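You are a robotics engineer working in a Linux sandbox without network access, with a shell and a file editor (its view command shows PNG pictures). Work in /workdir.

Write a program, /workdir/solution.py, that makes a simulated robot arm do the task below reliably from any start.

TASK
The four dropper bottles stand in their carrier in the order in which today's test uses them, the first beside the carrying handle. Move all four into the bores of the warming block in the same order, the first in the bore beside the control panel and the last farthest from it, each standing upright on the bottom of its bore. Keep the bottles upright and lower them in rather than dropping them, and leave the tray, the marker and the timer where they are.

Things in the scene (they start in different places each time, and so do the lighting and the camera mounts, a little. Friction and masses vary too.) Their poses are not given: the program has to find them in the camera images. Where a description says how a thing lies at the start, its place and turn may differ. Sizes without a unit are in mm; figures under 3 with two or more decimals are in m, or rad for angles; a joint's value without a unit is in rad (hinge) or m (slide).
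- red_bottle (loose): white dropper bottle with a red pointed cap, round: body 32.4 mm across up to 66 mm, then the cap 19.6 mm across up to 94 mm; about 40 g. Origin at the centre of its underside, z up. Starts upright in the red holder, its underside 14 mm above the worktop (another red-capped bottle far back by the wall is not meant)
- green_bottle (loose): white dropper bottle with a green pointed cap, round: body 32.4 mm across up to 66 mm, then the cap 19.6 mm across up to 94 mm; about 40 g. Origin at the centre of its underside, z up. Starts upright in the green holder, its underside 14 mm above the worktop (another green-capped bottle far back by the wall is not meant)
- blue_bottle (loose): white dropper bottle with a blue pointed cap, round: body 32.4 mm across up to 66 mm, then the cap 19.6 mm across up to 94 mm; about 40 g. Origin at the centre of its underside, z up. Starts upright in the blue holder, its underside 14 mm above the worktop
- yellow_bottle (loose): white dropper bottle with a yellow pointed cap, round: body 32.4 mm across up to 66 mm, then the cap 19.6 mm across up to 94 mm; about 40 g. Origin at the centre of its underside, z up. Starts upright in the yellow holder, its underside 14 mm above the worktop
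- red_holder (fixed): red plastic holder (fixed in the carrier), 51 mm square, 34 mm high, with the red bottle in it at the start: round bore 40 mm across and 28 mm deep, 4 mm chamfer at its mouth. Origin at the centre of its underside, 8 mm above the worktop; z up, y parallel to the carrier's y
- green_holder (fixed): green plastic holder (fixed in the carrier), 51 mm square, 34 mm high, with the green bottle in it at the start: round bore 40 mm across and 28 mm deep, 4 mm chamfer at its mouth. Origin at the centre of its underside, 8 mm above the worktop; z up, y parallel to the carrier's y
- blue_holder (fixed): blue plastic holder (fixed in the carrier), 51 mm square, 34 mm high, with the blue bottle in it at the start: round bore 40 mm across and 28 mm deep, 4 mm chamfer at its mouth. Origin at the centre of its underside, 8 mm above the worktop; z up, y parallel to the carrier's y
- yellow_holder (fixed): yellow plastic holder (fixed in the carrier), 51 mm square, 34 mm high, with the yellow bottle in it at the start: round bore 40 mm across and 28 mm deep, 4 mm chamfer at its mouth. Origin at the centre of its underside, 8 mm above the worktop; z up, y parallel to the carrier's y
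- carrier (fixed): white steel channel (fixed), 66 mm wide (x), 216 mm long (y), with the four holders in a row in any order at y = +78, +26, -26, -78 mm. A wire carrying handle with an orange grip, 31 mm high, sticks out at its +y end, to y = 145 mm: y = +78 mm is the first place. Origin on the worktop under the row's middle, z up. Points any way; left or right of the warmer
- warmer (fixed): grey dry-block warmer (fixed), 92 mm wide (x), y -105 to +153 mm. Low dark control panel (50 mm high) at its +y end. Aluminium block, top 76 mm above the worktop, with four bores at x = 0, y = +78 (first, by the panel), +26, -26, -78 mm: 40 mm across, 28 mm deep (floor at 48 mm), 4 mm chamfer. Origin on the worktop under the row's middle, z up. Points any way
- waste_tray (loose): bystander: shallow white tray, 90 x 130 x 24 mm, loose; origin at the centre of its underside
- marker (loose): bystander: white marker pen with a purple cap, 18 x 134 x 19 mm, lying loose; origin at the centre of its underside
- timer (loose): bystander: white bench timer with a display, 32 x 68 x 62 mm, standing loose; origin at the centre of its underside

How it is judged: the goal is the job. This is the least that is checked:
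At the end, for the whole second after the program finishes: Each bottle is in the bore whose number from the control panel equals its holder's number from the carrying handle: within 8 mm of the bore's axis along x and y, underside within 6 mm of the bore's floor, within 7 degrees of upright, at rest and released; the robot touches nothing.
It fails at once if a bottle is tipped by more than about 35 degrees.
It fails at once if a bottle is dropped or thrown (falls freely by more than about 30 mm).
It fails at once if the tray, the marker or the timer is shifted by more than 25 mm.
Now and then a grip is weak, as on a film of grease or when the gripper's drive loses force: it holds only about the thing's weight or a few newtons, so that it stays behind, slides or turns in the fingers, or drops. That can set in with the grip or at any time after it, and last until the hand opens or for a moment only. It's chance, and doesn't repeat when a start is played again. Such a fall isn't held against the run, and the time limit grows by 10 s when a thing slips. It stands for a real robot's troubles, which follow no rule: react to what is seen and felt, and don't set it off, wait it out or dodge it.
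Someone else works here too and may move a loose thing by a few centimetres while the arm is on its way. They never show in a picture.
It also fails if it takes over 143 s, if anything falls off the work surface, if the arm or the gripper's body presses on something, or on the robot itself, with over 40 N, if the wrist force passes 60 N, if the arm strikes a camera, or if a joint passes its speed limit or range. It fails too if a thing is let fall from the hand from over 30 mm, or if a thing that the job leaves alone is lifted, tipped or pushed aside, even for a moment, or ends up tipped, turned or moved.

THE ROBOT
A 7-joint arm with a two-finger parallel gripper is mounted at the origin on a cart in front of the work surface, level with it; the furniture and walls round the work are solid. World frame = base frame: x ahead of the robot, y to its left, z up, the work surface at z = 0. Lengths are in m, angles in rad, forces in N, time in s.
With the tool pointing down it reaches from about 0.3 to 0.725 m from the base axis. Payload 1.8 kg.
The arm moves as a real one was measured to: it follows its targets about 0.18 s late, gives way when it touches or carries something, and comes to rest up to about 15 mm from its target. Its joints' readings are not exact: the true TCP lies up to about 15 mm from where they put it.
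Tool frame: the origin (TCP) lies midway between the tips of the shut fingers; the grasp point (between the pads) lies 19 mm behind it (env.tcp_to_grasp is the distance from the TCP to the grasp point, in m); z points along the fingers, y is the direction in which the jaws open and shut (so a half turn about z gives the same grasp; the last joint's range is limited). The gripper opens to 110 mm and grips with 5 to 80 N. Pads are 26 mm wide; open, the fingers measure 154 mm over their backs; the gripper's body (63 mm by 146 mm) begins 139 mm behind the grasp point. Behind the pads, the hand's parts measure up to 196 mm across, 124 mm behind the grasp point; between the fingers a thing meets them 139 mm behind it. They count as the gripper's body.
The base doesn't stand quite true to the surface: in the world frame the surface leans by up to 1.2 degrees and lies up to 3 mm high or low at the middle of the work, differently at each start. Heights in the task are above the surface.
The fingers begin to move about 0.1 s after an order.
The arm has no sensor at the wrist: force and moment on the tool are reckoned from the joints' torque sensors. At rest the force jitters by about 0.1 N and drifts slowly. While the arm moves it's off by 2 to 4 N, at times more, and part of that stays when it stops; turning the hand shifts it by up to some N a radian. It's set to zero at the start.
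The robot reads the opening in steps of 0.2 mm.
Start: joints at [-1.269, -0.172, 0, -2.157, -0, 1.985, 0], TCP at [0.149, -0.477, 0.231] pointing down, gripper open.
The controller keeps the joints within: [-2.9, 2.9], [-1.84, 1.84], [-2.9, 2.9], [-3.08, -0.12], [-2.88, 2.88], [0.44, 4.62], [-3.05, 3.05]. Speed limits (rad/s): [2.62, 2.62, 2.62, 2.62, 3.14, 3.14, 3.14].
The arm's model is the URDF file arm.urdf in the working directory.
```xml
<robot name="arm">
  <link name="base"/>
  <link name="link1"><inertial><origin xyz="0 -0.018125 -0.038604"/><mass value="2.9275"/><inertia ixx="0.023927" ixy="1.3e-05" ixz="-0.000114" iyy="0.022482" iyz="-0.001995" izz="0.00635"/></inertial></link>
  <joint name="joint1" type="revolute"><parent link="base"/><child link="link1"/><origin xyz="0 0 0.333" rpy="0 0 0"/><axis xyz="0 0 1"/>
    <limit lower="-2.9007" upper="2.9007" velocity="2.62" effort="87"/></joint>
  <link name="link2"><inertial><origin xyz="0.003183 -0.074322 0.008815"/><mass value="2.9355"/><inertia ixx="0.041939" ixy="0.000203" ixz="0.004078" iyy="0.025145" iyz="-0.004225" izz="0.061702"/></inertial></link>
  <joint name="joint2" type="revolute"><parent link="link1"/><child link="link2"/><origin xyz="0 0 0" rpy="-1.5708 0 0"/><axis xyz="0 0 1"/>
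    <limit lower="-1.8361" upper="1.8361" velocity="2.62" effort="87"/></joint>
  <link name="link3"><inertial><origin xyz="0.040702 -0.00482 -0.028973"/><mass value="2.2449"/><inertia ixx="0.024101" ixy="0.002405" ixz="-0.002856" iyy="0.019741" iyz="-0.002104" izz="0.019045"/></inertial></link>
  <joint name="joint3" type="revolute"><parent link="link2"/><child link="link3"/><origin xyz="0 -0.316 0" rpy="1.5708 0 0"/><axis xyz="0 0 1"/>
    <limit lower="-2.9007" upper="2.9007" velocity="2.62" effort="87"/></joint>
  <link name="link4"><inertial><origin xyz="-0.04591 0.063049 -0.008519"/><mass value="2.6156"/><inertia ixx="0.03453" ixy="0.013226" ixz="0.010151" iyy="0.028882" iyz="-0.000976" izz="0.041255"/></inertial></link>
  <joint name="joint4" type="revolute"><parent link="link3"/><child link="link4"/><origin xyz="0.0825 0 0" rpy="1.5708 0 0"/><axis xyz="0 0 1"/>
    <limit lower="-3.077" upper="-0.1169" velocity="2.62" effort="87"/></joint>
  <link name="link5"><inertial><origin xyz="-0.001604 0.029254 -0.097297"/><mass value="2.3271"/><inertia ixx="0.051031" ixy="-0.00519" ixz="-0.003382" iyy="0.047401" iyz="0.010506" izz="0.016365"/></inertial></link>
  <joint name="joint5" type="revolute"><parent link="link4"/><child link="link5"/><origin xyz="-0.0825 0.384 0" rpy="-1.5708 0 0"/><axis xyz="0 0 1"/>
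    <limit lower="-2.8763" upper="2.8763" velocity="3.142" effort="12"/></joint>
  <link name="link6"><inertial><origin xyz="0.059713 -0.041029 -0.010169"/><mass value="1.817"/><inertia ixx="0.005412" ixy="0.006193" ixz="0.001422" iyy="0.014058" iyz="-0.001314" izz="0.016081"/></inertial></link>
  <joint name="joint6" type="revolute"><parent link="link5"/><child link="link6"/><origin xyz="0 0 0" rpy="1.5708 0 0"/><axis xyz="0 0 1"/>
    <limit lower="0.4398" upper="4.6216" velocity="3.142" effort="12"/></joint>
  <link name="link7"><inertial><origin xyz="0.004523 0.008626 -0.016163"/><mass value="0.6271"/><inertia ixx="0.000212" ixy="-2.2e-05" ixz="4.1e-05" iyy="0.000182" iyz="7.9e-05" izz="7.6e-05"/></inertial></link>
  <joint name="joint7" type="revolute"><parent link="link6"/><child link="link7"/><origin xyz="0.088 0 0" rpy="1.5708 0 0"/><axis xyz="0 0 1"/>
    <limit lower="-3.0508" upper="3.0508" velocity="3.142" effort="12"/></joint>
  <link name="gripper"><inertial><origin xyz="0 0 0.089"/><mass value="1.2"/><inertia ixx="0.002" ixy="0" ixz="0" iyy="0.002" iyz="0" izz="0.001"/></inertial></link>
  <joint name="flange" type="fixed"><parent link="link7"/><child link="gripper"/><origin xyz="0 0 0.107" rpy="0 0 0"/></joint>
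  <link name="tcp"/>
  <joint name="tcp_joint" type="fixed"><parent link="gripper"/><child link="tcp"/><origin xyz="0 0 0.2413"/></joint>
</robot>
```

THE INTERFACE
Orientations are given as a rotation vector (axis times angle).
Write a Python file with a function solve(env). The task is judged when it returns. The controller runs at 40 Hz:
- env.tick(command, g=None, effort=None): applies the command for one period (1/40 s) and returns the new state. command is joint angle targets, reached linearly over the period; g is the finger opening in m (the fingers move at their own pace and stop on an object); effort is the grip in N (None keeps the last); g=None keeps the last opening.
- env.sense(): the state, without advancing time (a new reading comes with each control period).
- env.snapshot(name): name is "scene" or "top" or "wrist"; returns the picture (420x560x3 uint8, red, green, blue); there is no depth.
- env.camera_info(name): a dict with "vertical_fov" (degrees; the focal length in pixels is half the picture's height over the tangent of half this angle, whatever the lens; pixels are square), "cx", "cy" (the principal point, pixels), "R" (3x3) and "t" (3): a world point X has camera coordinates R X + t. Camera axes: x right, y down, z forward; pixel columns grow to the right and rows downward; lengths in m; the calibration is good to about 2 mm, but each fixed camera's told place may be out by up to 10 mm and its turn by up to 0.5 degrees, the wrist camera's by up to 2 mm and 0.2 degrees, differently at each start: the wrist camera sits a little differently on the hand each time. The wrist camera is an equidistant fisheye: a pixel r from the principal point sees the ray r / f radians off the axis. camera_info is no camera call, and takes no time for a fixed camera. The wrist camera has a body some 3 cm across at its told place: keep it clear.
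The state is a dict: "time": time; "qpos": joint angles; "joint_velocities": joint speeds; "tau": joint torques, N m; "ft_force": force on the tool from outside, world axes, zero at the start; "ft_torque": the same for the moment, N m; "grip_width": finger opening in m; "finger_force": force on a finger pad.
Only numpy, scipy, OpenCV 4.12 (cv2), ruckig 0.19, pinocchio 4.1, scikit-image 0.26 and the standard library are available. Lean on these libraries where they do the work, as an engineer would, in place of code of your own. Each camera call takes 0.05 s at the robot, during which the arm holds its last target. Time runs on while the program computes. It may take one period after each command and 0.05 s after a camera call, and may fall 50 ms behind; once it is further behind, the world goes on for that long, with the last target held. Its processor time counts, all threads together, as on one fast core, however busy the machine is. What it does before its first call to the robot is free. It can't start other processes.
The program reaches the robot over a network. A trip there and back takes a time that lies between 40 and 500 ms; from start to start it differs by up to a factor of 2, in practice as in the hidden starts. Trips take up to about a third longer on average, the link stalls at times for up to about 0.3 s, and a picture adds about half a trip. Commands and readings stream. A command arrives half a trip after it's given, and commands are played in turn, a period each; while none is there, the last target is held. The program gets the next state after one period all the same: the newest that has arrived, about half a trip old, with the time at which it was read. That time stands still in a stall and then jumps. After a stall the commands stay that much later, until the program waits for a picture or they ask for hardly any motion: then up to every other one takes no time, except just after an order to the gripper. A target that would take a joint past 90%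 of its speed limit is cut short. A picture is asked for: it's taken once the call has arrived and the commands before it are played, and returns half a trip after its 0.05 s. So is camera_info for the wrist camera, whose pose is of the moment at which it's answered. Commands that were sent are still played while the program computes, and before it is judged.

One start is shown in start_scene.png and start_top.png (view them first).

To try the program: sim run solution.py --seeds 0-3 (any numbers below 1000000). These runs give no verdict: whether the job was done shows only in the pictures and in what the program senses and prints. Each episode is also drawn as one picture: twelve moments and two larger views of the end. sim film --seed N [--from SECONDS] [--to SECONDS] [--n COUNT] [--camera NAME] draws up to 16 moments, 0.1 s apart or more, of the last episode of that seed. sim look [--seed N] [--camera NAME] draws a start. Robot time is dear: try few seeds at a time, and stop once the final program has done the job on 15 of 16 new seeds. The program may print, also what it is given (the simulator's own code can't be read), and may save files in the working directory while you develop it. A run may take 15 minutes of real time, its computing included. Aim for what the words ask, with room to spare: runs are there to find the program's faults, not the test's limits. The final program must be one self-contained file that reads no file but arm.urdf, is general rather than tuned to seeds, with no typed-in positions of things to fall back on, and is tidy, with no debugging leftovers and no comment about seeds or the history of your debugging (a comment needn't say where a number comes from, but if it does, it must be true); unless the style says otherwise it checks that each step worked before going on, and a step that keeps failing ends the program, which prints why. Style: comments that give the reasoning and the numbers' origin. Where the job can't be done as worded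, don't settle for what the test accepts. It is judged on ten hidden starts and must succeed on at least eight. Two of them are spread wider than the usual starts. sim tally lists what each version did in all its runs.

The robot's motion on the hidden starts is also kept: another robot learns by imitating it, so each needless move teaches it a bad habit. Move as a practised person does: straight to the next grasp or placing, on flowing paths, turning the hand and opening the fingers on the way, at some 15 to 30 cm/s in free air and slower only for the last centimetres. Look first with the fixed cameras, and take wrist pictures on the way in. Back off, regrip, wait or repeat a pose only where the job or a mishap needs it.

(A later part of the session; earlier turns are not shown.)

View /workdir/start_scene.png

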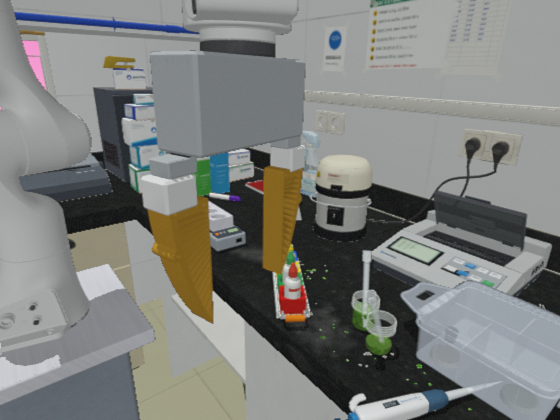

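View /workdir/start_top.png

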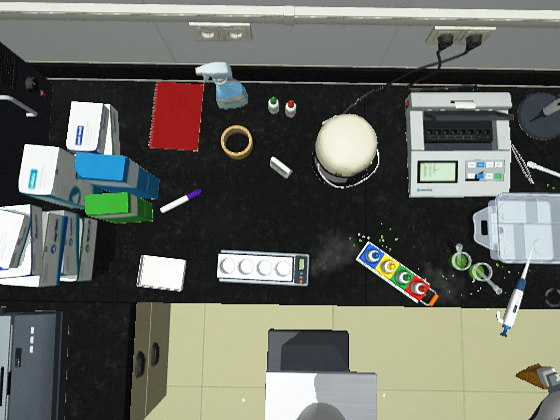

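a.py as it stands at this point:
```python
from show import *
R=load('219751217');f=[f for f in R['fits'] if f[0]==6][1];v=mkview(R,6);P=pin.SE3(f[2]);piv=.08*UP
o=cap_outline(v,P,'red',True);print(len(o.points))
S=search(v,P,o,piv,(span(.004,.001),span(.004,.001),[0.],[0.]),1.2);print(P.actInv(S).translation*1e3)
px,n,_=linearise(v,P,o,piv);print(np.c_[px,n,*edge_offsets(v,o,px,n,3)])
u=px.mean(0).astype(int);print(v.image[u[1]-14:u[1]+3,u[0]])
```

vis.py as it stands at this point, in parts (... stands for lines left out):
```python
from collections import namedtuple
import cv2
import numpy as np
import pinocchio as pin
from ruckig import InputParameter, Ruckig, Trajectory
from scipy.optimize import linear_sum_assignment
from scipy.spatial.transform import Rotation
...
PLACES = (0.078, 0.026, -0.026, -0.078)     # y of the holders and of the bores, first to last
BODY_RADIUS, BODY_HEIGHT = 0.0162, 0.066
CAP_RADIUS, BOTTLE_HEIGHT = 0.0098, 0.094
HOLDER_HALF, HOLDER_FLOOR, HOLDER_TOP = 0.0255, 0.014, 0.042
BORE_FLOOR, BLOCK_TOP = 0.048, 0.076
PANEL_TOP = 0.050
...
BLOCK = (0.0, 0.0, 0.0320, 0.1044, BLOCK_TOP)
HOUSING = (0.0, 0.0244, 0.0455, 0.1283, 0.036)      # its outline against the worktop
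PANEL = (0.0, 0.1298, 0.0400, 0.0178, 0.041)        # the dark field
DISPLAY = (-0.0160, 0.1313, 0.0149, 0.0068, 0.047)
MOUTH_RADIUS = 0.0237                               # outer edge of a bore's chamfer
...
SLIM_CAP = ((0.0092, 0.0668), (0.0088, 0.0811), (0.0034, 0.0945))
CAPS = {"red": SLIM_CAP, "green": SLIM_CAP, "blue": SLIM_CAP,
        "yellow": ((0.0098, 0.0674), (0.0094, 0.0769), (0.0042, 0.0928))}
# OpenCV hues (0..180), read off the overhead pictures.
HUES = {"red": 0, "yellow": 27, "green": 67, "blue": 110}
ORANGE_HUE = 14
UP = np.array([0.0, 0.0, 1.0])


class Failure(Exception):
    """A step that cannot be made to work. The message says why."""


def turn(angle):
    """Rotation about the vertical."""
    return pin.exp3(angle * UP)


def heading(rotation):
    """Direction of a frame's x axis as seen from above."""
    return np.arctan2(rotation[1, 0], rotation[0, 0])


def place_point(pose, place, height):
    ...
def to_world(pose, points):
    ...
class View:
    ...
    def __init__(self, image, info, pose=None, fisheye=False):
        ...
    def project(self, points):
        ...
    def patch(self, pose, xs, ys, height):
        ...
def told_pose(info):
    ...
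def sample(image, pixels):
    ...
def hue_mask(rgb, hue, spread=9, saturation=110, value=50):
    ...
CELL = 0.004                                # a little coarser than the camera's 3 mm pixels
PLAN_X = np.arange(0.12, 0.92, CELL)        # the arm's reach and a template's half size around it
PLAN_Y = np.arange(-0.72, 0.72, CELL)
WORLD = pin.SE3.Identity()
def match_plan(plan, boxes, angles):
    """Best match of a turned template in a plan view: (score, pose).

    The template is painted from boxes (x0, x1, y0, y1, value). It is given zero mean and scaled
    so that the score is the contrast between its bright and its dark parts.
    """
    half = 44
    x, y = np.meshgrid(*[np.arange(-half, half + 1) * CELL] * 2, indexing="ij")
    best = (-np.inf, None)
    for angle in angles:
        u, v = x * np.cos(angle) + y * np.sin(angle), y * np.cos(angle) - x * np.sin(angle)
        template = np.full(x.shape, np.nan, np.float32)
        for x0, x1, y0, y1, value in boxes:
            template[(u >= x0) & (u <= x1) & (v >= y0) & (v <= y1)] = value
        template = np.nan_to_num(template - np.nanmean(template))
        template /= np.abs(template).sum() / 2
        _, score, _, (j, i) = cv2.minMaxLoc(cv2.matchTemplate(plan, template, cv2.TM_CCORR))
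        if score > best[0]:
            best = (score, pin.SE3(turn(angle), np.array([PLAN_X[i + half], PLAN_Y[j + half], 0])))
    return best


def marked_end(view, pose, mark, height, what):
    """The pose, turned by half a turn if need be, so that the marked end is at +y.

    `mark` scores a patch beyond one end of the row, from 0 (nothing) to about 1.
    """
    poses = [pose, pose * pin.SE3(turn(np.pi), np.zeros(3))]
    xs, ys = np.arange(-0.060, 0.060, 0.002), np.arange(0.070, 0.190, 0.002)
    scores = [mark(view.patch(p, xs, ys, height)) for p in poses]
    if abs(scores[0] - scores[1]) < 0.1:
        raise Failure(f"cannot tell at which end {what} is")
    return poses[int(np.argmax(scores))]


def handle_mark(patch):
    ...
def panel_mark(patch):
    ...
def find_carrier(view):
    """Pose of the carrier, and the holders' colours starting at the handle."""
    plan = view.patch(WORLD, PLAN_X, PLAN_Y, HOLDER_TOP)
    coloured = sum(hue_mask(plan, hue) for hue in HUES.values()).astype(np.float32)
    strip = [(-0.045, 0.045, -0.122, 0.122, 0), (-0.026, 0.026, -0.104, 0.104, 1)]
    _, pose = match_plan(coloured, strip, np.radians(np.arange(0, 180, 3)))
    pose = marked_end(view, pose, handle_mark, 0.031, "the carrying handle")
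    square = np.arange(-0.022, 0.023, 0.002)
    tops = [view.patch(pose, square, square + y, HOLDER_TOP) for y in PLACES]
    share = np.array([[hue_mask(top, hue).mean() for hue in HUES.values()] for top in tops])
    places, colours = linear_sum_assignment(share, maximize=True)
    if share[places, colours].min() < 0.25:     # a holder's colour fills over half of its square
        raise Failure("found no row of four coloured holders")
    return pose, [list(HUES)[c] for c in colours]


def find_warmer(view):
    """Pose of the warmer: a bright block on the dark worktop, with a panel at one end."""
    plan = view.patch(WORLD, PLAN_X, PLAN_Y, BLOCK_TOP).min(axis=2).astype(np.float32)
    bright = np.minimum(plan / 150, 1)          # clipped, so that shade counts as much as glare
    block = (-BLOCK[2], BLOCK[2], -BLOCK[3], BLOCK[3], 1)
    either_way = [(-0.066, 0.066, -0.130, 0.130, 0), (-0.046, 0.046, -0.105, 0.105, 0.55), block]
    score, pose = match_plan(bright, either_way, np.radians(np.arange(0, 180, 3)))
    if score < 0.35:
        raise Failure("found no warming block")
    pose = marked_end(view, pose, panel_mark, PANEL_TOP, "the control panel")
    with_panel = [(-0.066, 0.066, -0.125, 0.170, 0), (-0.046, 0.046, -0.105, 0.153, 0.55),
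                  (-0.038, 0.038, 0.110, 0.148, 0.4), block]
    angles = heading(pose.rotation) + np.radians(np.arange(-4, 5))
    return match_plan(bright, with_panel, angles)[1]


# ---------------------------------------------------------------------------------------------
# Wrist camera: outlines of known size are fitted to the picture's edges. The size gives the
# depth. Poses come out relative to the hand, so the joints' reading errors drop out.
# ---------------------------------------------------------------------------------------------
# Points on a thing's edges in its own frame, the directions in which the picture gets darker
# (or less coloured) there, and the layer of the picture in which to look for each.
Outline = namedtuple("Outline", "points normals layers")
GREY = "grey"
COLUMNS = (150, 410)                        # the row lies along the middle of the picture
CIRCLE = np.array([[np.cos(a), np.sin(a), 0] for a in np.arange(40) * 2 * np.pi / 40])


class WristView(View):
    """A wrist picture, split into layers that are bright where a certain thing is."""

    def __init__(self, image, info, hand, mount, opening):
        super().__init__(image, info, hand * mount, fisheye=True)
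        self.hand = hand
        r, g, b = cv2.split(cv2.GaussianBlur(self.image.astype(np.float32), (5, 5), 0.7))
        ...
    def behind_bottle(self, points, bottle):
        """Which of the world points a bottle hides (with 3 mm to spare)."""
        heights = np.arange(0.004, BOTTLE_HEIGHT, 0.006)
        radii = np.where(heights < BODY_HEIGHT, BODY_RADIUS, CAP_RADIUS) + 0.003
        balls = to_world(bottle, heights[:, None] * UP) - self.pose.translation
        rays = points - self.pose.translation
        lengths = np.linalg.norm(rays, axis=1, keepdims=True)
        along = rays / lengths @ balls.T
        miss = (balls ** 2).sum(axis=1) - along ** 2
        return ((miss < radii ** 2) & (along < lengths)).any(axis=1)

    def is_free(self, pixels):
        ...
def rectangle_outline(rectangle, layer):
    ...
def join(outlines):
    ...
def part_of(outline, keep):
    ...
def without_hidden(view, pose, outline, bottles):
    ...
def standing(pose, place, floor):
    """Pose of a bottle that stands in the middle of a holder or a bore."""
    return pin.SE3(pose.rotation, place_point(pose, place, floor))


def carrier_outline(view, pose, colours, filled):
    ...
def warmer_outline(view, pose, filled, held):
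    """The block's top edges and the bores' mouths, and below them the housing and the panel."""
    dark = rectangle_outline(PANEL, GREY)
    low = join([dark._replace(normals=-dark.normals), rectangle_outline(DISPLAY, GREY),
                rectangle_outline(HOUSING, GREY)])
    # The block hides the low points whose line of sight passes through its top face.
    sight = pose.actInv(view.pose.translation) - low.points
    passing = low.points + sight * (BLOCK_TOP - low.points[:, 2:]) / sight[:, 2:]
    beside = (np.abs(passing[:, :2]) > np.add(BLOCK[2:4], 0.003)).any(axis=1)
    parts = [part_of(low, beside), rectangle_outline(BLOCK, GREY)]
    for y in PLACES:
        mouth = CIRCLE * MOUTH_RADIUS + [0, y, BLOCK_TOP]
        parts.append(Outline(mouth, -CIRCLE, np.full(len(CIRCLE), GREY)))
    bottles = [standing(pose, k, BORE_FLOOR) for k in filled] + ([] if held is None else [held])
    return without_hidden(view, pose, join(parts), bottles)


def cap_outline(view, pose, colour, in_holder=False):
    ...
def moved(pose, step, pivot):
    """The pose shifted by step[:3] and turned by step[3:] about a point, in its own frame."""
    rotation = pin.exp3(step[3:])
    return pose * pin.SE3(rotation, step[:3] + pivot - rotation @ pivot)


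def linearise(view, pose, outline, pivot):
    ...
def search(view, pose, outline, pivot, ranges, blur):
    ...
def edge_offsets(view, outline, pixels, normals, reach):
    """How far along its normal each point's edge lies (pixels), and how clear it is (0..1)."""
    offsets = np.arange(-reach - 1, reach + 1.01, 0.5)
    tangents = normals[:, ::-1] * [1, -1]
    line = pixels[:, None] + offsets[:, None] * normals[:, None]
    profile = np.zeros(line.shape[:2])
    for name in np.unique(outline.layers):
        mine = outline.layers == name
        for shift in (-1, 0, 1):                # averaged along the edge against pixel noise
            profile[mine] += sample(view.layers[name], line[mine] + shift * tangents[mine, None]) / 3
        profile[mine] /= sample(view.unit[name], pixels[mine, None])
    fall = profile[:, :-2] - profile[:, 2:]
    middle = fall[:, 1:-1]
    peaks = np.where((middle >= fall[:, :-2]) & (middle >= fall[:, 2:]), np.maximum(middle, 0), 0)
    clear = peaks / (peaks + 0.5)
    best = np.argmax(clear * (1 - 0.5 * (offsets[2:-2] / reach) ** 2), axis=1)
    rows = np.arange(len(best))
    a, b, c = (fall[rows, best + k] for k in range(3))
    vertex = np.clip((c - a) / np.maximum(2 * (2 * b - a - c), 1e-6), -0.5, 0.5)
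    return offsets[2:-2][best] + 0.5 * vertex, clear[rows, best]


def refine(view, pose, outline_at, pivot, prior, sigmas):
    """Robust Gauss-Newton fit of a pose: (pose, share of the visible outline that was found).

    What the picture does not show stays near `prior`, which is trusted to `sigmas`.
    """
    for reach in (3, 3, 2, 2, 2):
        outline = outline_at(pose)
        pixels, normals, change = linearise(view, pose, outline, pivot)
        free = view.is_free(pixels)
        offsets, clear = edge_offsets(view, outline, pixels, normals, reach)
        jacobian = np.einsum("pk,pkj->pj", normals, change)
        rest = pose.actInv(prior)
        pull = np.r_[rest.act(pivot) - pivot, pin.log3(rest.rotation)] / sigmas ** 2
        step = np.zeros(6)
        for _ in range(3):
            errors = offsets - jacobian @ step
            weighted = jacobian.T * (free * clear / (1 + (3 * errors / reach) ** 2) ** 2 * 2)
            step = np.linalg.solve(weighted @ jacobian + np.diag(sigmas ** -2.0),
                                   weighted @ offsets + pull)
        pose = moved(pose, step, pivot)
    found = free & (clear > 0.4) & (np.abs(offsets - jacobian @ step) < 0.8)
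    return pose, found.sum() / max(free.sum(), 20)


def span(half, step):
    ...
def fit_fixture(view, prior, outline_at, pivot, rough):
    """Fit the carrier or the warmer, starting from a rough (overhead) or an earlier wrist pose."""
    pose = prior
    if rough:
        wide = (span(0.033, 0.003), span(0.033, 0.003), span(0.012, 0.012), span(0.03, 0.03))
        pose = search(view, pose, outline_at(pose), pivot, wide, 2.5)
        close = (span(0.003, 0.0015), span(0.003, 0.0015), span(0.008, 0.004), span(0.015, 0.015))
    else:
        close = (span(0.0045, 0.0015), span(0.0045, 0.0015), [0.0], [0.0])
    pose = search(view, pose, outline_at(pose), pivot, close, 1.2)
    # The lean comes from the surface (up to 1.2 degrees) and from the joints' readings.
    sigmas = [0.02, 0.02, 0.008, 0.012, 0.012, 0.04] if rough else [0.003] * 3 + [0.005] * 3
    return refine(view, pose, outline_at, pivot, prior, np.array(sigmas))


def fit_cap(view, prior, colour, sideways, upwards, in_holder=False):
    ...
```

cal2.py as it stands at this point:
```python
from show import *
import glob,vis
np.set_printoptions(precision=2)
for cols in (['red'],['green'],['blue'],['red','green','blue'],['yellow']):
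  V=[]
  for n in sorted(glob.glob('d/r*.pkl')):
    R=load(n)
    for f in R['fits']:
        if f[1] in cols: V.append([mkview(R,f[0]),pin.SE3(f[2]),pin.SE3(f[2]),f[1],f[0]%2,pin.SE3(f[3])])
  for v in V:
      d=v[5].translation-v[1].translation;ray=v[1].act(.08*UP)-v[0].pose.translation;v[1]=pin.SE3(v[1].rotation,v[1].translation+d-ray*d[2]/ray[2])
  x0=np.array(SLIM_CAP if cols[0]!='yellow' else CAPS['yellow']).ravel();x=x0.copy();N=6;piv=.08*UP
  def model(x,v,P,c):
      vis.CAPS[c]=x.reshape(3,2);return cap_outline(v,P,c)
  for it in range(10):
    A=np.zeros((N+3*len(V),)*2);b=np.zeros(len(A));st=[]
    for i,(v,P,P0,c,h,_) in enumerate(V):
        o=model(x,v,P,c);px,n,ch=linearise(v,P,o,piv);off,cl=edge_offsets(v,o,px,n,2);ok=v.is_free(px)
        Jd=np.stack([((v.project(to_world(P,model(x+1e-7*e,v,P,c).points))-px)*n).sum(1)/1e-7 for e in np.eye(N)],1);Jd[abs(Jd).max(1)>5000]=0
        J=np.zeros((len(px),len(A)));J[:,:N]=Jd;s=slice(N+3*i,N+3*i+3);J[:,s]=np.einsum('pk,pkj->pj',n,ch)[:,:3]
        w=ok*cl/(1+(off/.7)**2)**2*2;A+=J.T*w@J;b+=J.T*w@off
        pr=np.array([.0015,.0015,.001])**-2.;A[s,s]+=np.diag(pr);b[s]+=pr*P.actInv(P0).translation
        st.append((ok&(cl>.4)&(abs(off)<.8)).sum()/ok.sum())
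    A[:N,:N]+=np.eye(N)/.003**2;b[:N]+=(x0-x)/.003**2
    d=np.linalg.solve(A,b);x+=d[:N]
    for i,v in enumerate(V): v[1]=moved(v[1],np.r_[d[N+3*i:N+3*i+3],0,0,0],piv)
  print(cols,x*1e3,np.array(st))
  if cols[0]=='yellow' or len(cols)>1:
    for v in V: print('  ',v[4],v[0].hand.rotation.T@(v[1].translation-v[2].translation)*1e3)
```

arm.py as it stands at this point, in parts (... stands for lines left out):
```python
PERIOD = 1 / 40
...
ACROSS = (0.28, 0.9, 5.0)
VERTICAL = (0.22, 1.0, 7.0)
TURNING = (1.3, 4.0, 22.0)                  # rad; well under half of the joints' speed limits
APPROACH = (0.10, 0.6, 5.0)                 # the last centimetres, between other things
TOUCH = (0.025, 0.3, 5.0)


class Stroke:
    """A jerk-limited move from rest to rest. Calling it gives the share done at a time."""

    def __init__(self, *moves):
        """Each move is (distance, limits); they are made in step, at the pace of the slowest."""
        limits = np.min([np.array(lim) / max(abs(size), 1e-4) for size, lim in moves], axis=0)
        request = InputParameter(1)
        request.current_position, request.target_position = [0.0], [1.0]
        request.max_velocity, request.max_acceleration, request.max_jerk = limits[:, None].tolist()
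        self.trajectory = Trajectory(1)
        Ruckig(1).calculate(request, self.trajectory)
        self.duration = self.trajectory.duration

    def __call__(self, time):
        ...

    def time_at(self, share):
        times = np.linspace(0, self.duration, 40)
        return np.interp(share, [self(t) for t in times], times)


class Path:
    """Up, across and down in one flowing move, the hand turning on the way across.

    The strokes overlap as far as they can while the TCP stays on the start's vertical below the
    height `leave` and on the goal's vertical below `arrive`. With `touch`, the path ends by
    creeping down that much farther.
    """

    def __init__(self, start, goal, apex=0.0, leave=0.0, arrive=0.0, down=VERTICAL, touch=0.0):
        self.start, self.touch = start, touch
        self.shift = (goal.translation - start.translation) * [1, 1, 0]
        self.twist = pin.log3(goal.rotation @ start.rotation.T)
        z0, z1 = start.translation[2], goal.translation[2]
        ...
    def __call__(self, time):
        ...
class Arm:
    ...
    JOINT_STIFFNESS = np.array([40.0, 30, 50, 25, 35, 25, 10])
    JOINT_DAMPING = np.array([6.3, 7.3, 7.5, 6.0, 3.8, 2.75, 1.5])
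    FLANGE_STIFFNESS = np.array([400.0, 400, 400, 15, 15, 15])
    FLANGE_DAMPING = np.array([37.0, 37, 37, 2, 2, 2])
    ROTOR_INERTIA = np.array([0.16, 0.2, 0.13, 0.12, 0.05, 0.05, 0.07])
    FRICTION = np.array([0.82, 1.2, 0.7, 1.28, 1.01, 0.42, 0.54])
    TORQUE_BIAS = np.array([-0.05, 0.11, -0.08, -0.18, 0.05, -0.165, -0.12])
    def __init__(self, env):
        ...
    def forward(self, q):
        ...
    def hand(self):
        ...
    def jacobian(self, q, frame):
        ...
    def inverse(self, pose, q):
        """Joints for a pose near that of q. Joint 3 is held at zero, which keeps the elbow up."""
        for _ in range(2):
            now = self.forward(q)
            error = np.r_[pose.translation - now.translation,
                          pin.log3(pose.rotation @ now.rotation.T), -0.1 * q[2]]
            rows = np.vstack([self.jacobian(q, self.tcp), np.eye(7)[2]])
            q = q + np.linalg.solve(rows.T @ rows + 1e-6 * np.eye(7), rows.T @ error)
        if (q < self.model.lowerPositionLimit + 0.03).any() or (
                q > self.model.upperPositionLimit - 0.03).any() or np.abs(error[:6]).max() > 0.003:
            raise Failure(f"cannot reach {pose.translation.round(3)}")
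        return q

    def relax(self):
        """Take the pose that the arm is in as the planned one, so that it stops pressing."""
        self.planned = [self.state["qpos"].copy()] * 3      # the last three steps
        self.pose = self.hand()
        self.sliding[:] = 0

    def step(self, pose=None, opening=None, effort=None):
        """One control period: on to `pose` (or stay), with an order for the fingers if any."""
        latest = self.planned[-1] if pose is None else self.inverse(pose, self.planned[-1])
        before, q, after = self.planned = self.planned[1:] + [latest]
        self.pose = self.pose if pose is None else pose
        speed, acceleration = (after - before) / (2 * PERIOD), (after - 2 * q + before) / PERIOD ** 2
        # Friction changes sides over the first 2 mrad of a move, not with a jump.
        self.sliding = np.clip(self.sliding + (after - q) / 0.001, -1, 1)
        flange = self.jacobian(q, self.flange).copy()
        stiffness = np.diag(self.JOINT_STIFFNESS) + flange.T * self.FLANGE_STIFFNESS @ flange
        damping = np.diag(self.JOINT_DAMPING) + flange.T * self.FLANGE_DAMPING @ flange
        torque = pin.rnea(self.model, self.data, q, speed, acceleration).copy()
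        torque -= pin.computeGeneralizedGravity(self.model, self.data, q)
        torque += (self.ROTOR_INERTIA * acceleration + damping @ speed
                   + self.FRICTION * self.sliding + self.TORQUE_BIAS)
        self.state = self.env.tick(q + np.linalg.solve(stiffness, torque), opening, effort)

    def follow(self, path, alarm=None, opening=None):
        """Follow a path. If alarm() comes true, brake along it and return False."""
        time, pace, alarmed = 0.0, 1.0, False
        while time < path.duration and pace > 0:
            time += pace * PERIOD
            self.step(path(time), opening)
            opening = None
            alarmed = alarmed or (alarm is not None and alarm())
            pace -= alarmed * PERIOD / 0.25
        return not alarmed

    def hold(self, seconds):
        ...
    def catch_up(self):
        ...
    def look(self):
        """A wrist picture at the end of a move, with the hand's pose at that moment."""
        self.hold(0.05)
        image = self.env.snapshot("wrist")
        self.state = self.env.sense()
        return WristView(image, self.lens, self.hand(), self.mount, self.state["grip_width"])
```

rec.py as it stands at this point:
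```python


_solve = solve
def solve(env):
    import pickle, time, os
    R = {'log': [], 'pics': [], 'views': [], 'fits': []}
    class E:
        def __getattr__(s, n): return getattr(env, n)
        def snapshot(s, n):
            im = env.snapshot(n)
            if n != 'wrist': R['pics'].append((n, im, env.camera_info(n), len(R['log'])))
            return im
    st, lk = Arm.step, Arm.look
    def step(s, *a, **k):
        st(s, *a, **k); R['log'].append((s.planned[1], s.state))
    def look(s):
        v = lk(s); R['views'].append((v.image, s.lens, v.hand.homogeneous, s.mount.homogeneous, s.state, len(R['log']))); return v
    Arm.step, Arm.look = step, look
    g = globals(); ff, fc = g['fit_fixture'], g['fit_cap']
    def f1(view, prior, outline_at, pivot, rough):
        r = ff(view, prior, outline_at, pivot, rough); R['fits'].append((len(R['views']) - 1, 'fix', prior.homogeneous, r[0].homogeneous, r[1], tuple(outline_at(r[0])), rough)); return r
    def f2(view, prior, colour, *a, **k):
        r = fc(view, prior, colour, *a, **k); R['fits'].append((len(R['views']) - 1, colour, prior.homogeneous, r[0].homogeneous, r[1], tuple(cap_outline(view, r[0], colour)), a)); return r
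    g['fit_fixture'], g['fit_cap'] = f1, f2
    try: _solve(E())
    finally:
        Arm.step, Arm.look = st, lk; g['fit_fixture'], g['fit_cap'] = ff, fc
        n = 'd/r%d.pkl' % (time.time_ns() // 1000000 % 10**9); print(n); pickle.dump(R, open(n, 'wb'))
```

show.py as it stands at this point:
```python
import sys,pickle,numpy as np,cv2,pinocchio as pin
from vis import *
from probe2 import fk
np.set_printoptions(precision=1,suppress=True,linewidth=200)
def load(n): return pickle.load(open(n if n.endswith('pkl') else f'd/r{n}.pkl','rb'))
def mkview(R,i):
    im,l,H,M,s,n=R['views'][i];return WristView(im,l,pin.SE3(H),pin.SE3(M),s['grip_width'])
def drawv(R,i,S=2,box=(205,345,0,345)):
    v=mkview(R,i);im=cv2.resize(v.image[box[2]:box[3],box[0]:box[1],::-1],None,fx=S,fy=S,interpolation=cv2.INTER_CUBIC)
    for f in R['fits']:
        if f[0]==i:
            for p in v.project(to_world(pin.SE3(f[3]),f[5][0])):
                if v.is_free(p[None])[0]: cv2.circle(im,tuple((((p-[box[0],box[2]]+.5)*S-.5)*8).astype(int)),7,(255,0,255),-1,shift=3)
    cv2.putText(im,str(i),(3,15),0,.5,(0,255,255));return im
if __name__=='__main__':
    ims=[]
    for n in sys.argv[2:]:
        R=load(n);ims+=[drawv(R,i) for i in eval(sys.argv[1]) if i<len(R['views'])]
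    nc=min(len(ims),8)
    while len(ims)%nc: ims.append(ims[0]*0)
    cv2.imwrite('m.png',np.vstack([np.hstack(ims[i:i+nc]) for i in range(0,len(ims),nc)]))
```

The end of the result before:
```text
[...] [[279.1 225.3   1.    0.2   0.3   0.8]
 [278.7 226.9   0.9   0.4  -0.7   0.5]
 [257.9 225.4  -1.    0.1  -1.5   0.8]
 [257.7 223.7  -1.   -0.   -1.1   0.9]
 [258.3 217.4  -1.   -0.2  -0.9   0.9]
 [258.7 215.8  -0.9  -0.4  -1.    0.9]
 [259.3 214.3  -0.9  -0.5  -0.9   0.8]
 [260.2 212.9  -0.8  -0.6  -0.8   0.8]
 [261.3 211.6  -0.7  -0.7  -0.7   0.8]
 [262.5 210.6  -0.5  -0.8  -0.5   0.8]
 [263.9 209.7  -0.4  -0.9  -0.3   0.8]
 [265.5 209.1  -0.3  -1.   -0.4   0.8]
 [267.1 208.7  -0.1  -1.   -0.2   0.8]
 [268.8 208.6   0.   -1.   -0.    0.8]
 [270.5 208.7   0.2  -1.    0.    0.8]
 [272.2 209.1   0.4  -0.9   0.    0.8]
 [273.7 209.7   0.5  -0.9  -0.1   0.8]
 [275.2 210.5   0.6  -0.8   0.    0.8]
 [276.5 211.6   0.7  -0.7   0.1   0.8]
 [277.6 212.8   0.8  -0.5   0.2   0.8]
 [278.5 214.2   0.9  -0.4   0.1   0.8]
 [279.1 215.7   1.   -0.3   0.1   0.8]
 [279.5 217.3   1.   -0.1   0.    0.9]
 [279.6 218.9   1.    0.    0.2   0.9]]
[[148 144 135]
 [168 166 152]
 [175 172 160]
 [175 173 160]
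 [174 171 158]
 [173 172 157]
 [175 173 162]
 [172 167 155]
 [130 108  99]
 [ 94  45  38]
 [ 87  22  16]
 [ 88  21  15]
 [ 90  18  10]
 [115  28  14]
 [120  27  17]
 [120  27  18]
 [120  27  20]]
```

```bash
cd /workdir; cat > cal3.py <<'E'
from show import *
import glob
np.set_printoptions(precision=2)
st={};
for n in sorted(glob.glob('d/r*.pkl')):
    R=load(n)
    for f in R['fits']:
        if f[1]=='fix' and 'grey' not in f[5][2]:
            v=mkview(R,f[0]);P=pin.SE3(f[3]);o=Outline(*f[5]);px,nn,_=linearise(v,P,o,np.zeros(3));off,cl=edge_offsets(v,o,px,nn,3);ok=v.is_free(px)
            y=o.points[:,1];k=np.abs(y[:,None]-np.array(PLACES)).argmin(1);dy=np.abs(y-np.array(PLACES)[k])
            for i in np.nonzero(ok)[0]:
                key=('side',round(dy[i]*1e3)) if abs(o.normals[i,0])>.5 else ('end',0) if abs(y[i])>.1 else ('mid',o.layers[i])
                st.setdefault(key,[]).append((off[i],cl[i]))
                if key[0]=='side' and dy[i]>.01: st.setdefault(('sidec',o.layers[i]),[]).append((off[i],cl[i]))
for k in sorted(st): a=np.array(st[k]);print(k,len(a),np.percentile(a[:,0],[10,25,50,75,90]),(a[:,1]>.4).mean().round(2))
E
python cal3.py
```

```text
('end', 0) 615 [-0.4  -0.11  0.02  0.15  0.34] 1.0
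('mid', np.str_('blue')) 274 [-0.13  0.03  0.2   0.33  1.08] 1.0
('mid', np.str_('green')) 400 [-0.28 -0.1   0.02  0.17  0.32] 1.0
('mid', np.str_('red')) 216 [-0.35 -0.09  0.06  0.3   0.39] 1.0
('mid', np.str_('yellow')) 401 [-0.27 -0.02  0.09  0.36  0.64] 1.0
('side', 0) 336 [0.81 1.22 1.53 1.92 2.19] 1.0
('side', 4) 674 [-0.08  0.67  1.36  1.84  2.12] 1.0
('side', 8) 677 [-0.4  -0.14  0.16  1.25  1.81] 1.0
('side', 12) 676 [-0.51 -0.31 -0.06  0.27  0.85] 1.0
('side', 16) 675 [-0.57 -0.35 -0.12  0.05  0.38] 1.0
('side', 20) 669 [-0.51 -0.37 -0.15  0.01  0.28] 1.0
('sidec', np.str_('blue')) 502 [-0.44 -0.23 -0.03  0.17  0.6 ] 1.0
('sidec', np.str_('green')) 517 [-0.55 -0.31 -0.06  0.12  0.39] 1.0
('sidec', np.str_('red')) 493 [-0.48 -0.35 -0.13  0.06  0.6 ] 1.0
('sidec', np.str_('yellow')) 508 [-0.59 -0.41 -0.23 -0.06  0.23] 1.0
```

```bash
cd /workdir; cat > solution.py <<'E'
"""Move four dropper bottles from their carrier into the warming block, keeping their order.

One overhead picture gives the rough poses of the carrier and the warmer. On the way in to each
grasp and each bore, a wrist picture gives the pose relative to the hand to about a millimetre.
The bottles are gripped from above, with the jaws across the row, and set down by touch.
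A bottle that slips is measured in the hand, gripped anew, or found and picked up again.

Lengths are in m. The world frame is the one that the joint readings give.
"""
from collections import namedtuple

import cv2
import numpy as np
import pinocchio as pin
from ruckig import InputParameter, Ruckig, Trajectory
from scipy.optimize import linear_sum_assignment
from scipy.spatial.transform import Rotation

cv2.setNumThreads(1)                        # the time of all threads counts

# Sizes from the task.
PLACES = (0.078, 0.026, -0.026, -0.078)     # y of the holders and of the bores, first to last
BODY_RADIUS, BODY_HEIGHT = 0.0162, 0.066
CAP_RADIUS, BOTTLE_HEIGHT = 0.0098, 0.094
HOLDER_HALF, HOLDER_FLOOR, HOLDER_TOP = 0.0255, 0.014, 0.042
BORE_FLOOR, BLOCK_TOP = 0.048, 0.076
HANDLE_TOP, PANEL_TOP = 0.031, 0.050

# Sizes fitted to wrist pictures, with the bores' spacing as the scale. Level rectangles are
# (centre x, centre y, half size in x, half size in y, height).
BLOCK = (0.0, 0.0, 0.0320, 0.1044, BLOCK_TOP)
HOUSING = (0.0, 0.0244, 0.0455, 0.1283, 0.036)      # its outline against the worktop
PANEL = (0.0, 0.1298, 0.0400, 0.0178, 0.041)        # the dark field
DISPLAY = (-0.0160, 0.1313, 0.0149, 0.0068, 0.047)
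MOUTH_RADIUS = 0.0237                               # outer edge of a bore's chamfer
# The caps differ a little: (radius, height) of the foot, of the top of the collar and of the tip.
SLIM_CAP = ((0.0092, 0.0668), (0.0088, 0.0811), (0.0034, 0.0945))
CAPS = {"red": SLIM_CAP, "green": SLIM_CAP, "blue": SLIM_CAP,
        "yellow": ((0.0098, 0.0674), (0.0094, 0.0769), (0.0042, 0.0928))}
BODY = ((BODY_RADIUS, 0.0), (BODY_RADIUS, 0.057))   # up to the shoulder, as judged by eye

# OpenCV hues (0..180) of the plastics.
HUES = {"red": 0, "yellow": 27, "green": 67, "blue": 110}
ORANGE_HUE = 14

UP = np.array([0.0, 0.0, 1.0])
WORLD = pin.SE3.Identity()


class Failure(Exception):
    """A step that cannot be made to work. The message says why."""


def turn(angle):
    """Rotation about the vertical."""
    return pin.exp3(angle * UP)


def pitch(angle):
    """Rotation about y, which for the hand is the direction in which the jaws move."""
    return pin.exp3(np.array([0.0, angle, 0.0]))


def heading(rotation):
    """Direction of a frame's x axis as seen from above."""
    return np.arctan2(rotation[1, 0], rotation[0, 0])


def bearing(point):
    return np.arctan2(point[1], point[0])


def apart(a, b):
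    """Distance between two points as seen from above."""
    return np.linalg.norm((a - b)[:2])


def span(half, step):
    """Values from about -half to half, zero among them."""
    return np.arange(-round(half / step), round(half / step) + 1) * step


def to_world(pose, points):
    return points @ pose.rotation.T + pose.translation


def standing(fixture, place, floor):
    """Pose of a bottle that stands in the middle of a holder or a bore."""
    return pin.SE3(fixture.rotation, fixture.act(np.array([0.0, PLACES[place], floor])))


# -------------------------------------------------------------------------------------------------
# Pictures
# -------------------------------------------------------------------------------------------------
def told_pose(info):
    return pin.SE3(np.array(info["R"], float), np.array(info["t"], float)).inverse()


def sample(image, pixels):
    return cv2.remap(image, pixels.astype(np.float32), None, cv2.INTER_LINEAR)


def hue_mask(rgb, hue, spread=9):
    hsv = cv2.cvtColor(rgb, cv2.COLOR_RGB2HSV).astype(int)
    near = np.abs((hsv[..., 0] - hue + 90) % 180 - 90) <= spread
    return near & (hsv[..., 1] > 110) & (hsv[..., 2] > 50)


class View:
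    """A picture together with the lens and the pose (camera to world) it was taken with."""

    def __init__(self, image, info, pose, fisheye=False):
        self.image = np.ascontiguousarray(image)
        self.focal = image.shape[0] / 2 / np.tan(np.radians(info["vertical_fov"]) / 2)
        self.centre = np.array([info["cx"], info["cy"]])
        self.pose, self.fisheye = pose, fisheye

    def project(self, points):
        p = (points - self.pose.translation) @ self.pose.rotation
        off_axis = np.maximum(np.hypot(p[..., 0], p[..., 1]), 1e-9)
        scale = np.arctan2(off_axis, p[..., 2]) / off_axis if self.fisheye else 1 / p[..., 2]
        return self.centre + self.focal * p[..., :2] * scale[..., None]

    def patch(self, pose, xs, ys, height):
        """The picture resampled on a level grid in a thing's frame, indexed [x, y]."""
        return sample(self.image, self.project(to_world(pose, grid(xs, ys, height))))


def grid(xs, ys, height):
    x, y = np.meshgrid(xs, ys, indexing="ij")
    return np.dstack([x, y, np.full_like(x, height)])


# -------------------------------------------------------------------------------------------------
# Overhead camera: rough poses (good to 2 cm or so), which end is which, and the colours' order
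# -------------------------------------------------------------------------------------------------
CELL = 0.004                                # a little coarser than the camera's 3 mm pixels
PLAN_X = np.arange(0.12, 0.92, CELL)        # the arm's reach, and half a template around it
PLAN_Y = np.arange(-0.72, 0.72, CELL)


def match_plan(plan, boxes, angles):
    """Best match of a turned template in a plan view: (score, pose).

    The template is painted from boxes (x0, x1, y0, y1, value). It is given zero mean and scaled
    so that the score is the contrast between its bright and its dark parts.
    """
    half = 44
    x, y = np.meshgrid(*[np.arange(-half, half + 1) * CELL] * 2, indexing="ij")
    best = (-np.inf, None)
    for angle in angles:
        u, v = x * np.cos(angle) + y * np.sin(angle), y * np.cos(angle) - x * np.sin(angle)
        template = np.full(x.shape, np.nan, np.float32)
        for x0, x1, y0, y1, value in boxes:
            template[(u >= x0) & (u <= x1) & (v >= y0) & (v <= y1)] = value
        template = np.nan_to_num(template - np.nanmean(template))
        template /= np.abs(template).sum() / 2
        _, score, _, (j, i) = cv2.minMaxLoc(cv2.matchTemplate(plan, template, cv2.TM_CCORR))
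        if score > best[0]:
            best = (score, pin.SE3(turn(angle), np.array([PLAN_X[i + half], PLAN_Y[j + half], 0])))
    return best


def marked_end(view, pose, mark, height, what):
    """The pose, turned by half a turn if need be, so that the marked end is at +y.

    `mark` scores a patch of 2 mm cells around one end of the row, from 0 (nothing) to about 1.
    """
    poses = [pose, pose * pin.SE3(turn(np.pi), np.zeros(3))]
    xs, ys = np.arange(-0.060, 0.060, 0.002), np.arange(0.070, 0.190, 0.002)
    scores = [mark(view.patch(p, xs, ys, height)) for p in poses]
    if abs(scores[0] - scores[1]) < 0.1:
        raise Failure(f"cannot tell at which end {what} is")
    return poses[int(np.argmax(scores))]


def handle_mark(patch):
    """How much of the orange grip (some 40 x 14 mm, or 140 cells) lies beyond the holders."""
    return hue_mask(patch[15:45, 25:45], ORANGE_HUE, 7).sum() / 140


def panel_mark(patch):
    """Likeness to the dark panel with its pale green display and its orange knob."""
    panel = np.full((38, 16, 3), (65, 70, 80), np.uint8)
    panel[3:18, 4:12] = (185, 220, 160)
    panel[32:37, 6:11] = (255, 130, 20)
    panel = cv2.GaussianBlur(panel, (0, 0), 0.8)
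    # Matched on the lack of blue, in which the grey and white parts around it are blank.
    patch, panel = (p[..., :2].max(axis=2).astype(np.float32) - p[..., 2] for p in (patch, panel))
    panel -= panel.mean()
    strength = cv2.matchTemplate(patch, panel, cv2.TM_CCORR) / (panel ** 2).sum()
    likeness = cv2.matchTemplate(patch, panel, cv2.TM_CCOEFF_NORMED)
    return (np.clip(2 * strength, 0, 1) * likeness).max()


def find_carrier(view):
    """Pose of the carrier, and the holders' colours starting at the handle."""
    plan = view.patch(WORLD, PLAN_X, PLAN_Y, HOLDER_TOP)
    coloured = sum(hue_mask(plan, hue) for hue in HUES.values()).astype(np.float32)
    strip = [(-0.045, 0.045, -0.122, 0.122, 0), (-0.026, 0.026, -0.104, 0.104, 1)]
    _, pose = match_plan(coloured, strip, np.radians(np.arange(0, 180, 3)))
    pose = marked_end(view, pose, handle_mark, HANDLE_TOP, "the carrying handle")
    square = span(0.022, 0.002)
    tops = [view.patch(pose, square, square + y, HOLDER_TOP) for y in PLACES]
    share = np.array([[hue_mask(top, hue).mean() for hue in HUES.values()] for top in tops])
    places, colours = linear_sum_assignment(share, maximize=True)
    if share[places, colours].min() < 0.25:     # a holder's colour fills about half of its square
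        raise Failure("found no row of four coloured holders")
    return pose, [list(HUES)[c] for c in colours]


def find_warmer(view):
    """Pose of the warmer: a bright block in a grey housing on the dark worktop."""
    plan = view.patch(WORLD, PLAN_X, PLAN_Y, BLOCK_TOP).min(axis=2).astype(np.float32)
    bright = np.minimum(plan / 150, 1)          # clipped, so that shade counts as much as glare
    block = (-0.033, 0.033, -0.106, 0.106, 1)
    either_way = [(-0.066, 0.066, -0.130, 0.130, 0), (-0.046, 0.046, -0.105, 0.105, 0.55), block]
    score, pose = match_plan(bright, either_way, np.radians(np.arange(0, 180, 3)))
    if score < 0.35:
        raise Failure("found no warming block")
    pose = marked_end(view, pose, panel_mark, PANEL_TOP, "the control panel")
    with_panel = [(-0.066, 0.066, -0.125, 0.170, 0), (-0.046, 0.046, -0.105, 0.153, 0.55),
                  (-0.038, 0.038, 0.110, 0.148, 0.4), block]
    angles = heading(pose.rotation) + np.radians(np.arange(-4, 5))
    return match_plan(bright, with_panel, angles)[1]


def blobs(mask, points, least):
    """Centres of the mask's patches of at least so many cells, the largest first."""
    count, labels, stats, _ = cv2.connectedComponentsWithStats(mask.astype(np.uint8))
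    order = sorted(range(1, count), key=lambda i: -stats[i, cv2.CC_STAT_AREA])
    return [points[labels == i].mean(axis=0) for i in order if stats[i, cv2.CC_STAT_AREA] >= least]


def new_colour(before, now, colour):
    """Places where a colour shows that was not there before: where a dropped cap may be."""
    height = 0.045                              # between a lying and a standing bottle's cap
    old, new = (view.patch(WORLD, PLAN_X, PLAN_Y, height) for view in (before, now))
    known = cv2.dilate(hue_mask(old, HUES[colour], 12).astype(np.uint8), np.ones((3, 3)))
    # The narrow spread of hues keeps the orange fingers out of the yellow.
    return blobs(hue_mask(new, HUES[colour], 6) & (known == 0), grid(PLAN_X, PLAN_Y, height), 6)


# -------------------------------------------------------------------------------------------------
# Wrist camera: outlines of known size are fitted to the picture's edges, and the size gives the
# depth. Poses come out relative to the hand, so the errors of the joint readings drop out.
# -------------------------------------------------------------------------------------------------
# Points on a thing's edges in its own frame, the directions of the edges there, the directions
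# in which the picture gets darker or less coloured, and the layer in which to look for each.
Outline = namedtuple("Outline", "points tangents normals layers")
GREY = "grey"
COLUMNS = (150, 410)                        # whatever is searched for lies mid-picture
CIRCLE = np.array([[np.cos(a), np.sin(a), 0] for a in np.arange(40) * 2 * np.pi / 40])
CAP_MIDDLE = 0.080 * UP
GOOD_FIT = 0.65                             # share of an outline found; right fits give 0.8 to 1


class WristView(View):
    """A wrist picture, split into layers that are bright where a certain thing is."""

    def __init__(self, image, info, hand, mount, opening):
        super().__init__(image, info, hand * mount, fisheye=True)
        self.hand = hand
        r, g, b = cv2.split(cv2.GaussianBlur(self.image.astype(np.float32), (5, 5), 0.7))
        self.layers = {GREY: r + g + b, "red": r - cv2.max(g, b), "green": g - cv2.max(r, b),
                       "blue": b - cv2.max(r, g), "yellow": cv2.min(r, g) - b}
        # Steps are measured against the brightness around them, so that an edge counts the same
        # in the hand's shadow as in the light. The unit is 2 %, as the chamfers are that faint.
        self.unit = (cv2.dilate(self.layers[GREY], np.ones((5, 5), np.uint8)) + 30) / 50
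        self.free = np.zeros(image.shape[:2], np.uint8)
        self.free[4:335, 4:-4] = 1              # the gripper's body fills the rows below
        for side in (-1, 1):
            inner, outer = side * (opening / 2 - 0.002), side * (opening / 2 + 0.080)
            finger = np.array([[0.012, inner, 0.004], [0.012, outer, 0.004], [0.0, inner, -0.120],
                               [-0.120, outer, 0.004], [-0.120, inner, 0.004]])
            pixels = self.project(to_world(hand, finger)).astype(np.int32)
            cv2.fillConvexPoly(self.free, cv2.convexHull(pixels), 0)

    def is_free(self, pixels):
        """Which pixels the hand itself does not cover."""
        return sample(self.free, pixels[None])[0] > 0

    def behind_bottle(self, points, bottle):
        """Which of the world points a bottle hides (with 3 mm to spare)."""
        heights = np.arange(0.004, BOTTLE_HEIGHT, 0.006)
        radii = np.where(heights < BODY_HEIGHT, BODY_RADIUS, CAP_RADIUS) + 0.003
        balls = to_world(bottle, heights[:, None] * UP) - self.pose.translation
        rays = points - self.pose.translation
        lengths = np.linalg.norm(rays, axis=1, keepdims=True)
        along = rays / lengths @ balls.T
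        miss = (balls ** 2).sum(axis=1) - along ** 2
        return ((miss < radii ** 2) & (along < lengths)).any(axis=1)


def level_outline(points, normals, layer):
    return Outline(points, np.cross(normals, UP), normals, np.full(len(points), layer))


def rectangle_outline(rectangle, layer):
    x, y, half_x, half_y, height = rectangle
    points, normals = [], []
    for sign in (-1, 1):
        for v in span(half_y - 0.004, 0.004):
            points.append([x + sign * half_x, y + v, height])
            normals.append([sign, 0, 0])
        for u in span(half_x - 0.004, 0.003):
            points.append([x + u, y + sign * half_y, height])
            normals.append([0, sign, 0])
    return level_outline(np.array(points), np.array(normals, float), layer)


def join(outlines):
    return Outline(*map(np.concatenate, zip(*outlines)))


def part_of(outline, keep):
    return Outline(*(field[keep] for field in outline))


def without_hidden(view, pose, outline, bottles):
    points = to_world(pose, outline.points)
    seen = np.ones(len(points), bool)
    for bottle in bottles:
        seen &= ~view.behind_bottle(points, bottle)
    return part_of(outline, seen)


def carrier_outline(view, pose, colours, filled):
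    """The holders' top edges.

    Left out are the lugs in the middle of their sides, and the edges below which the camera sees
    a wall of the same colour.
    """
    eye, tops = pose.actInv(view.pose.translation), []
    for y, colour in zip(PLACES, colours):
        top = rectangle_outline((0, y, HOLDER_HALF, HOLDER_HALF, HOLDER_TOP), colour)
        faces_away = ((top.points - eye) * top.normals).sum(axis=1) > 0
        tops.append(part_of(top, faces_away & (np.abs(top.points[:, 1] - y) > 0.010)))
    return without_hidden(view, pose, join(tops), [standing(pose, k, HOLDER_FLOOR) for k in filled])


def warmer_outline(view, pose, filled, held=()):
    """The block's top edges and the bores' mouths, and below them the housing and the panel."""
    dark = rectangle_outline(PANEL, GREY)
    low = join([dark._replace(normals=-dark.normals), rectangle_outline(DISPLAY, GREY),
                rectangle_outline(HOUSING, GREY)])
    # The block hides the low points whose line of sight passes through its top face.
    sight = pose.actInv(view.pose.translation) - low.points
    passing = low.points + sight * (BLOCK_TOP - low.points[:, 2:]) / sight[:, 2:]
    beside = (np.abs(passing[:, :2]) > np.add(BLOCK[2:4], 0.003)).any(axis=1)
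    parts = [part_of(low, beside), rectangle_outline(BLOCK, GREY)]
    parts += [level_outline(CIRCLE * MOUTH_RADIUS + [0, y, BLOCK_TOP], -CIRCLE, GREY)
              for y in PLACES]
    bottles = [standing(pose, k, BORE_FLOOR) for k in filled] + list(held)
    return without_hidden(view, pose, join(parts), bottles)


def silhouette(view, pose, profile, layer):
    """Outline of a round part: for each direction across the line of sight, its outermost point."""
    surface = np.vstack([CIRCLE * radius + height * UP for radius, height in profile])
    rays = surface - pose.actInv(view.pose.translation)
    rays /= np.linalg.norm(rays, axis=1, keepdims=True)
    sight = rays.mean(axis=0)
    across = Rotation.align_vectors([sight], [UP])[0].apply(CIRCLE)
    return Outline(surface[np.argmax(across @ rays.T, axis=1)], np.cross(across, sight), across,
                   np.full(len(across), layer))


def moved(pose, step, pivot):
    """The pose shifted by step[:3] and turned by step[3:] about a point, in its own frame."""
    rotation = pin.exp3(step[3:])
    return pose * pin.SE3(rotation, step[:3] + pivot - rotation @ pivot)


def in_picture(view, pose, outline):
    """The outline's pixels and its unit normals in the picture."""
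    pixels, along, out = (view.project(to_world(pose, outline.points + 1e-4 * shift))
                          for shift in (0, outline.tangents, outline.normals))
    normals = (along - pixels)[:, ::-1] * [1, -1]
    normals /= np.linalg.norm(normals, axis=1, keepdims=True)
    return pixels, normals * np.sign((normals * (out - pixels)).sum(axis=1, keepdims=True))


def pixel_change(view, pose, outline, pivot):
    """Derivatives of the outline's pixels by the six parts of a step, indexed [point, uv, part]."""
    pixels = [view.project(to_world(moved(pose, step, pivot), outline.points))
              for step in 1e-5 * np.eye(7, 6, -1)]
    return np.stack([(p - pixels[0]) / 1e-5 for p in pixels[1:]], axis=2)


def search(view, pose, outline, pivot, blur, x=0, y=0, z=0, tilt=0, yaw=0):
    """Of the poses on a grid of steps, the one that has the most edges under the outline."""
    pixels, normals = in_picture(view, pose, outline)
    change = pixel_change(view, pose, outline, pivot).transpose(0, 2, 1).astype(np.float32)
    steps = np.stack(np.meshgrid(x, y, z, 0, tilt, yaw), axis=-1).reshape(-1, 6).astype(np.float32)
    pixels, normals = (pixels - [COLUMNS[0], 0]).astype(np.float32), normals.astype(np.float32)
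    box = np.s_[:, COLUMNS[0]:COLUMNS[1]]
    score = np.zeros(len(steps))
    for name in np.unique(outline.layers):
        mine = outline.layers == name
        layer = cv2.GaussianBlur(view.layers[name][box], (0, 0), blur)
        dx, dy = (cv2.Sobel(layer, -1, i, 1 - i, scale=blur / 8) for i in (1, 0))
        # Each edge is scaled by its own peak, or shadows would outweigh the faint chamfers.
        peak = cv2.dilate(cv2.magnitude(dx, dy), np.ones((2 * round(1.5 * blur) + 1,) * 2))
        gain = view.free[box] / (peak + 0.5 * view.unit[box])
        slope = sample(cv2.merge([dx * gain, dy * gain]), steps @ change[mine] + pixels[mine, None])
        rise = (slope @ normals[mine, :, None])[..., 0]
        score += (np.minimum(rise, 0) ** 2).sum(axis=0)
    return moved(pose, steps[np.argmax(score)].astype(float), pivot)


def edge_offsets(view, outline, pixels, normals, reach):
    """How far along its normal each point's edge lies (pixels), and how clear it is (0..1)."""
    offsets = span(reach + 1, 0.5)
    tangents = normals[:, None, ::-1] * [1, -1]
    line = pixels[:, None] + offsets[:, None] * normals[:, None]
    profile = np.zeros(line.shape[:2])
    for name in np.unique(outline.layers):
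        mine = outline.layers == name
        # Averaged along the edge against pixel noise.
        profile[mine] = np.mean([sample(view.layers[name], line[mine] + shift * tangents[mine])
                                 for shift in (-1, 0, 1)], axis=0)
    fall = (profile[:, :-2] - profile[:, 2:]) / (sample(view.unit, pixels[:, None]) + 1e-6)
    middle = fall[:, 1:-1]
    peaks = np.where((middle >= fall[:, :-2]) & (middle >= fall[:, 2:]), np.maximum(middle, 0), 0)
    clear = peaks / (peaks + 0.5)
    best = np.argmax(clear * (1 - 0.5 * (offsets[2:-2] / reach) ** 2), axis=1)
    rows = np.arange(len(best))
    a, b, c = (fall[rows, best + k] for k in range(3))
    vertex = np.clip((c - a) / np.maximum(2 * (2 * b - a - c), 1e-6), -0.5, 0.5)
    return offsets[2:-2][best] + 0.5 * vertex, clear[rows, best]


def refine(view, pose, outline_at, pivot, prior, sigmas):
    """Robust Gauss-Newton fit of a pose: (pose, share of the visible outline that was found).

    What the picture does not show stays near `prior`, which is trusted to `sigmas`.
    """
    trust = np.array(sigmas) ** -2.0
    for reach in (3, 3, 2, 2):
        outline = outline_at(pose)
        pixels, normals = in_picture(view, pose, outline)
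        free = view.is_free(pixels)
        offsets, clear = edge_offsets(view, outline, pixels, normals, reach)
        jacobian = np.einsum("pk,pkj->pj", normals, pixel_change(view, pose, outline, pivot))
        rest = pose.actInv(prior)
        pull = trust * np.r_[rest.act(pivot) - pivot, pin.log3(rest.rotation)]
        step = np.zeros(6)
        for _ in range(3):
            errors = offsets - jacobian @ step
            weighted = jacobian.T * (2 * free * clear / (1 + (3 * errors / reach) ** 2) ** 2)
            step = np.linalg.solve(weighted @ jacobian + np.diag(trust), weighted @ offsets + pull)
        pose = moved(pose, step, pivot)
    found = free & (clear > 0.4) & (np.abs(offsets - jacobian @ step) < 0.8)
    return pose, found.sum() / max(free.sum(), 20)


def fit_fixture(view, prior, outline_at, top, rough):
    """Fit the carrier or the warmer, starting from a rough (overhead) or an earlier wrist pose."""
    pivot = top * UP
    if rough:
        # The overhead camera may be 21 mm out and the joint readings another 15 mm. The lean
        # comes from the surface (up to 1.2 degrees) and from the readings.
        wide, fine = span(0.033, 0.003), span(0.003, 0.0015)
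        pose = search(view, prior, outline_at(prior), pivot, 2.5, wide, wide,
                      span(0.012, 0.012), yaw=span(0.03, 0.03))
        pose = search(view, pose, outline_at(pose), pivot, 1.2, fine, fine,
                      span(0.008, 0.004), yaw=span(0.015, 0.015))
        return refine(view, pose, outline_at, pivot, prior, [0.02, 0.02, 0.008, 0.012, 0.012, 0.04])
    near = span(0.0045, 0.0015)
    pose = search(view, prior, outline_at(prior), pivot, 1.2, near, near)
    return refine(view, pose, outline_at, pivot, prior, [0.003] * 3 + [0.005] * 3)


def fit_standing(view, prior, colour):
    """Fit a bottle by its cap. It stands upright on a known floor, within a bore's play."""
    def outline_at(pose):
        # In a holder the tip is seen against its own colour, the rest against the white shoulder.
        cap = silhouette(view, pose, CAPS[colour], colour)
        return part_of(cap, cap.normals[:, 2] < 0.1)

    play = span(0.005, 0.001)
    pose = search(view, prior, outline_at(prior), CAP_MIDDLE, 1.2, play, play)
    return refine(view, pose, outline_at, CAP_MIDDLE, prior, [0.004, 0.004, 0.001] + [1e-4] * 3)


def fit_held(view, prior, colour):
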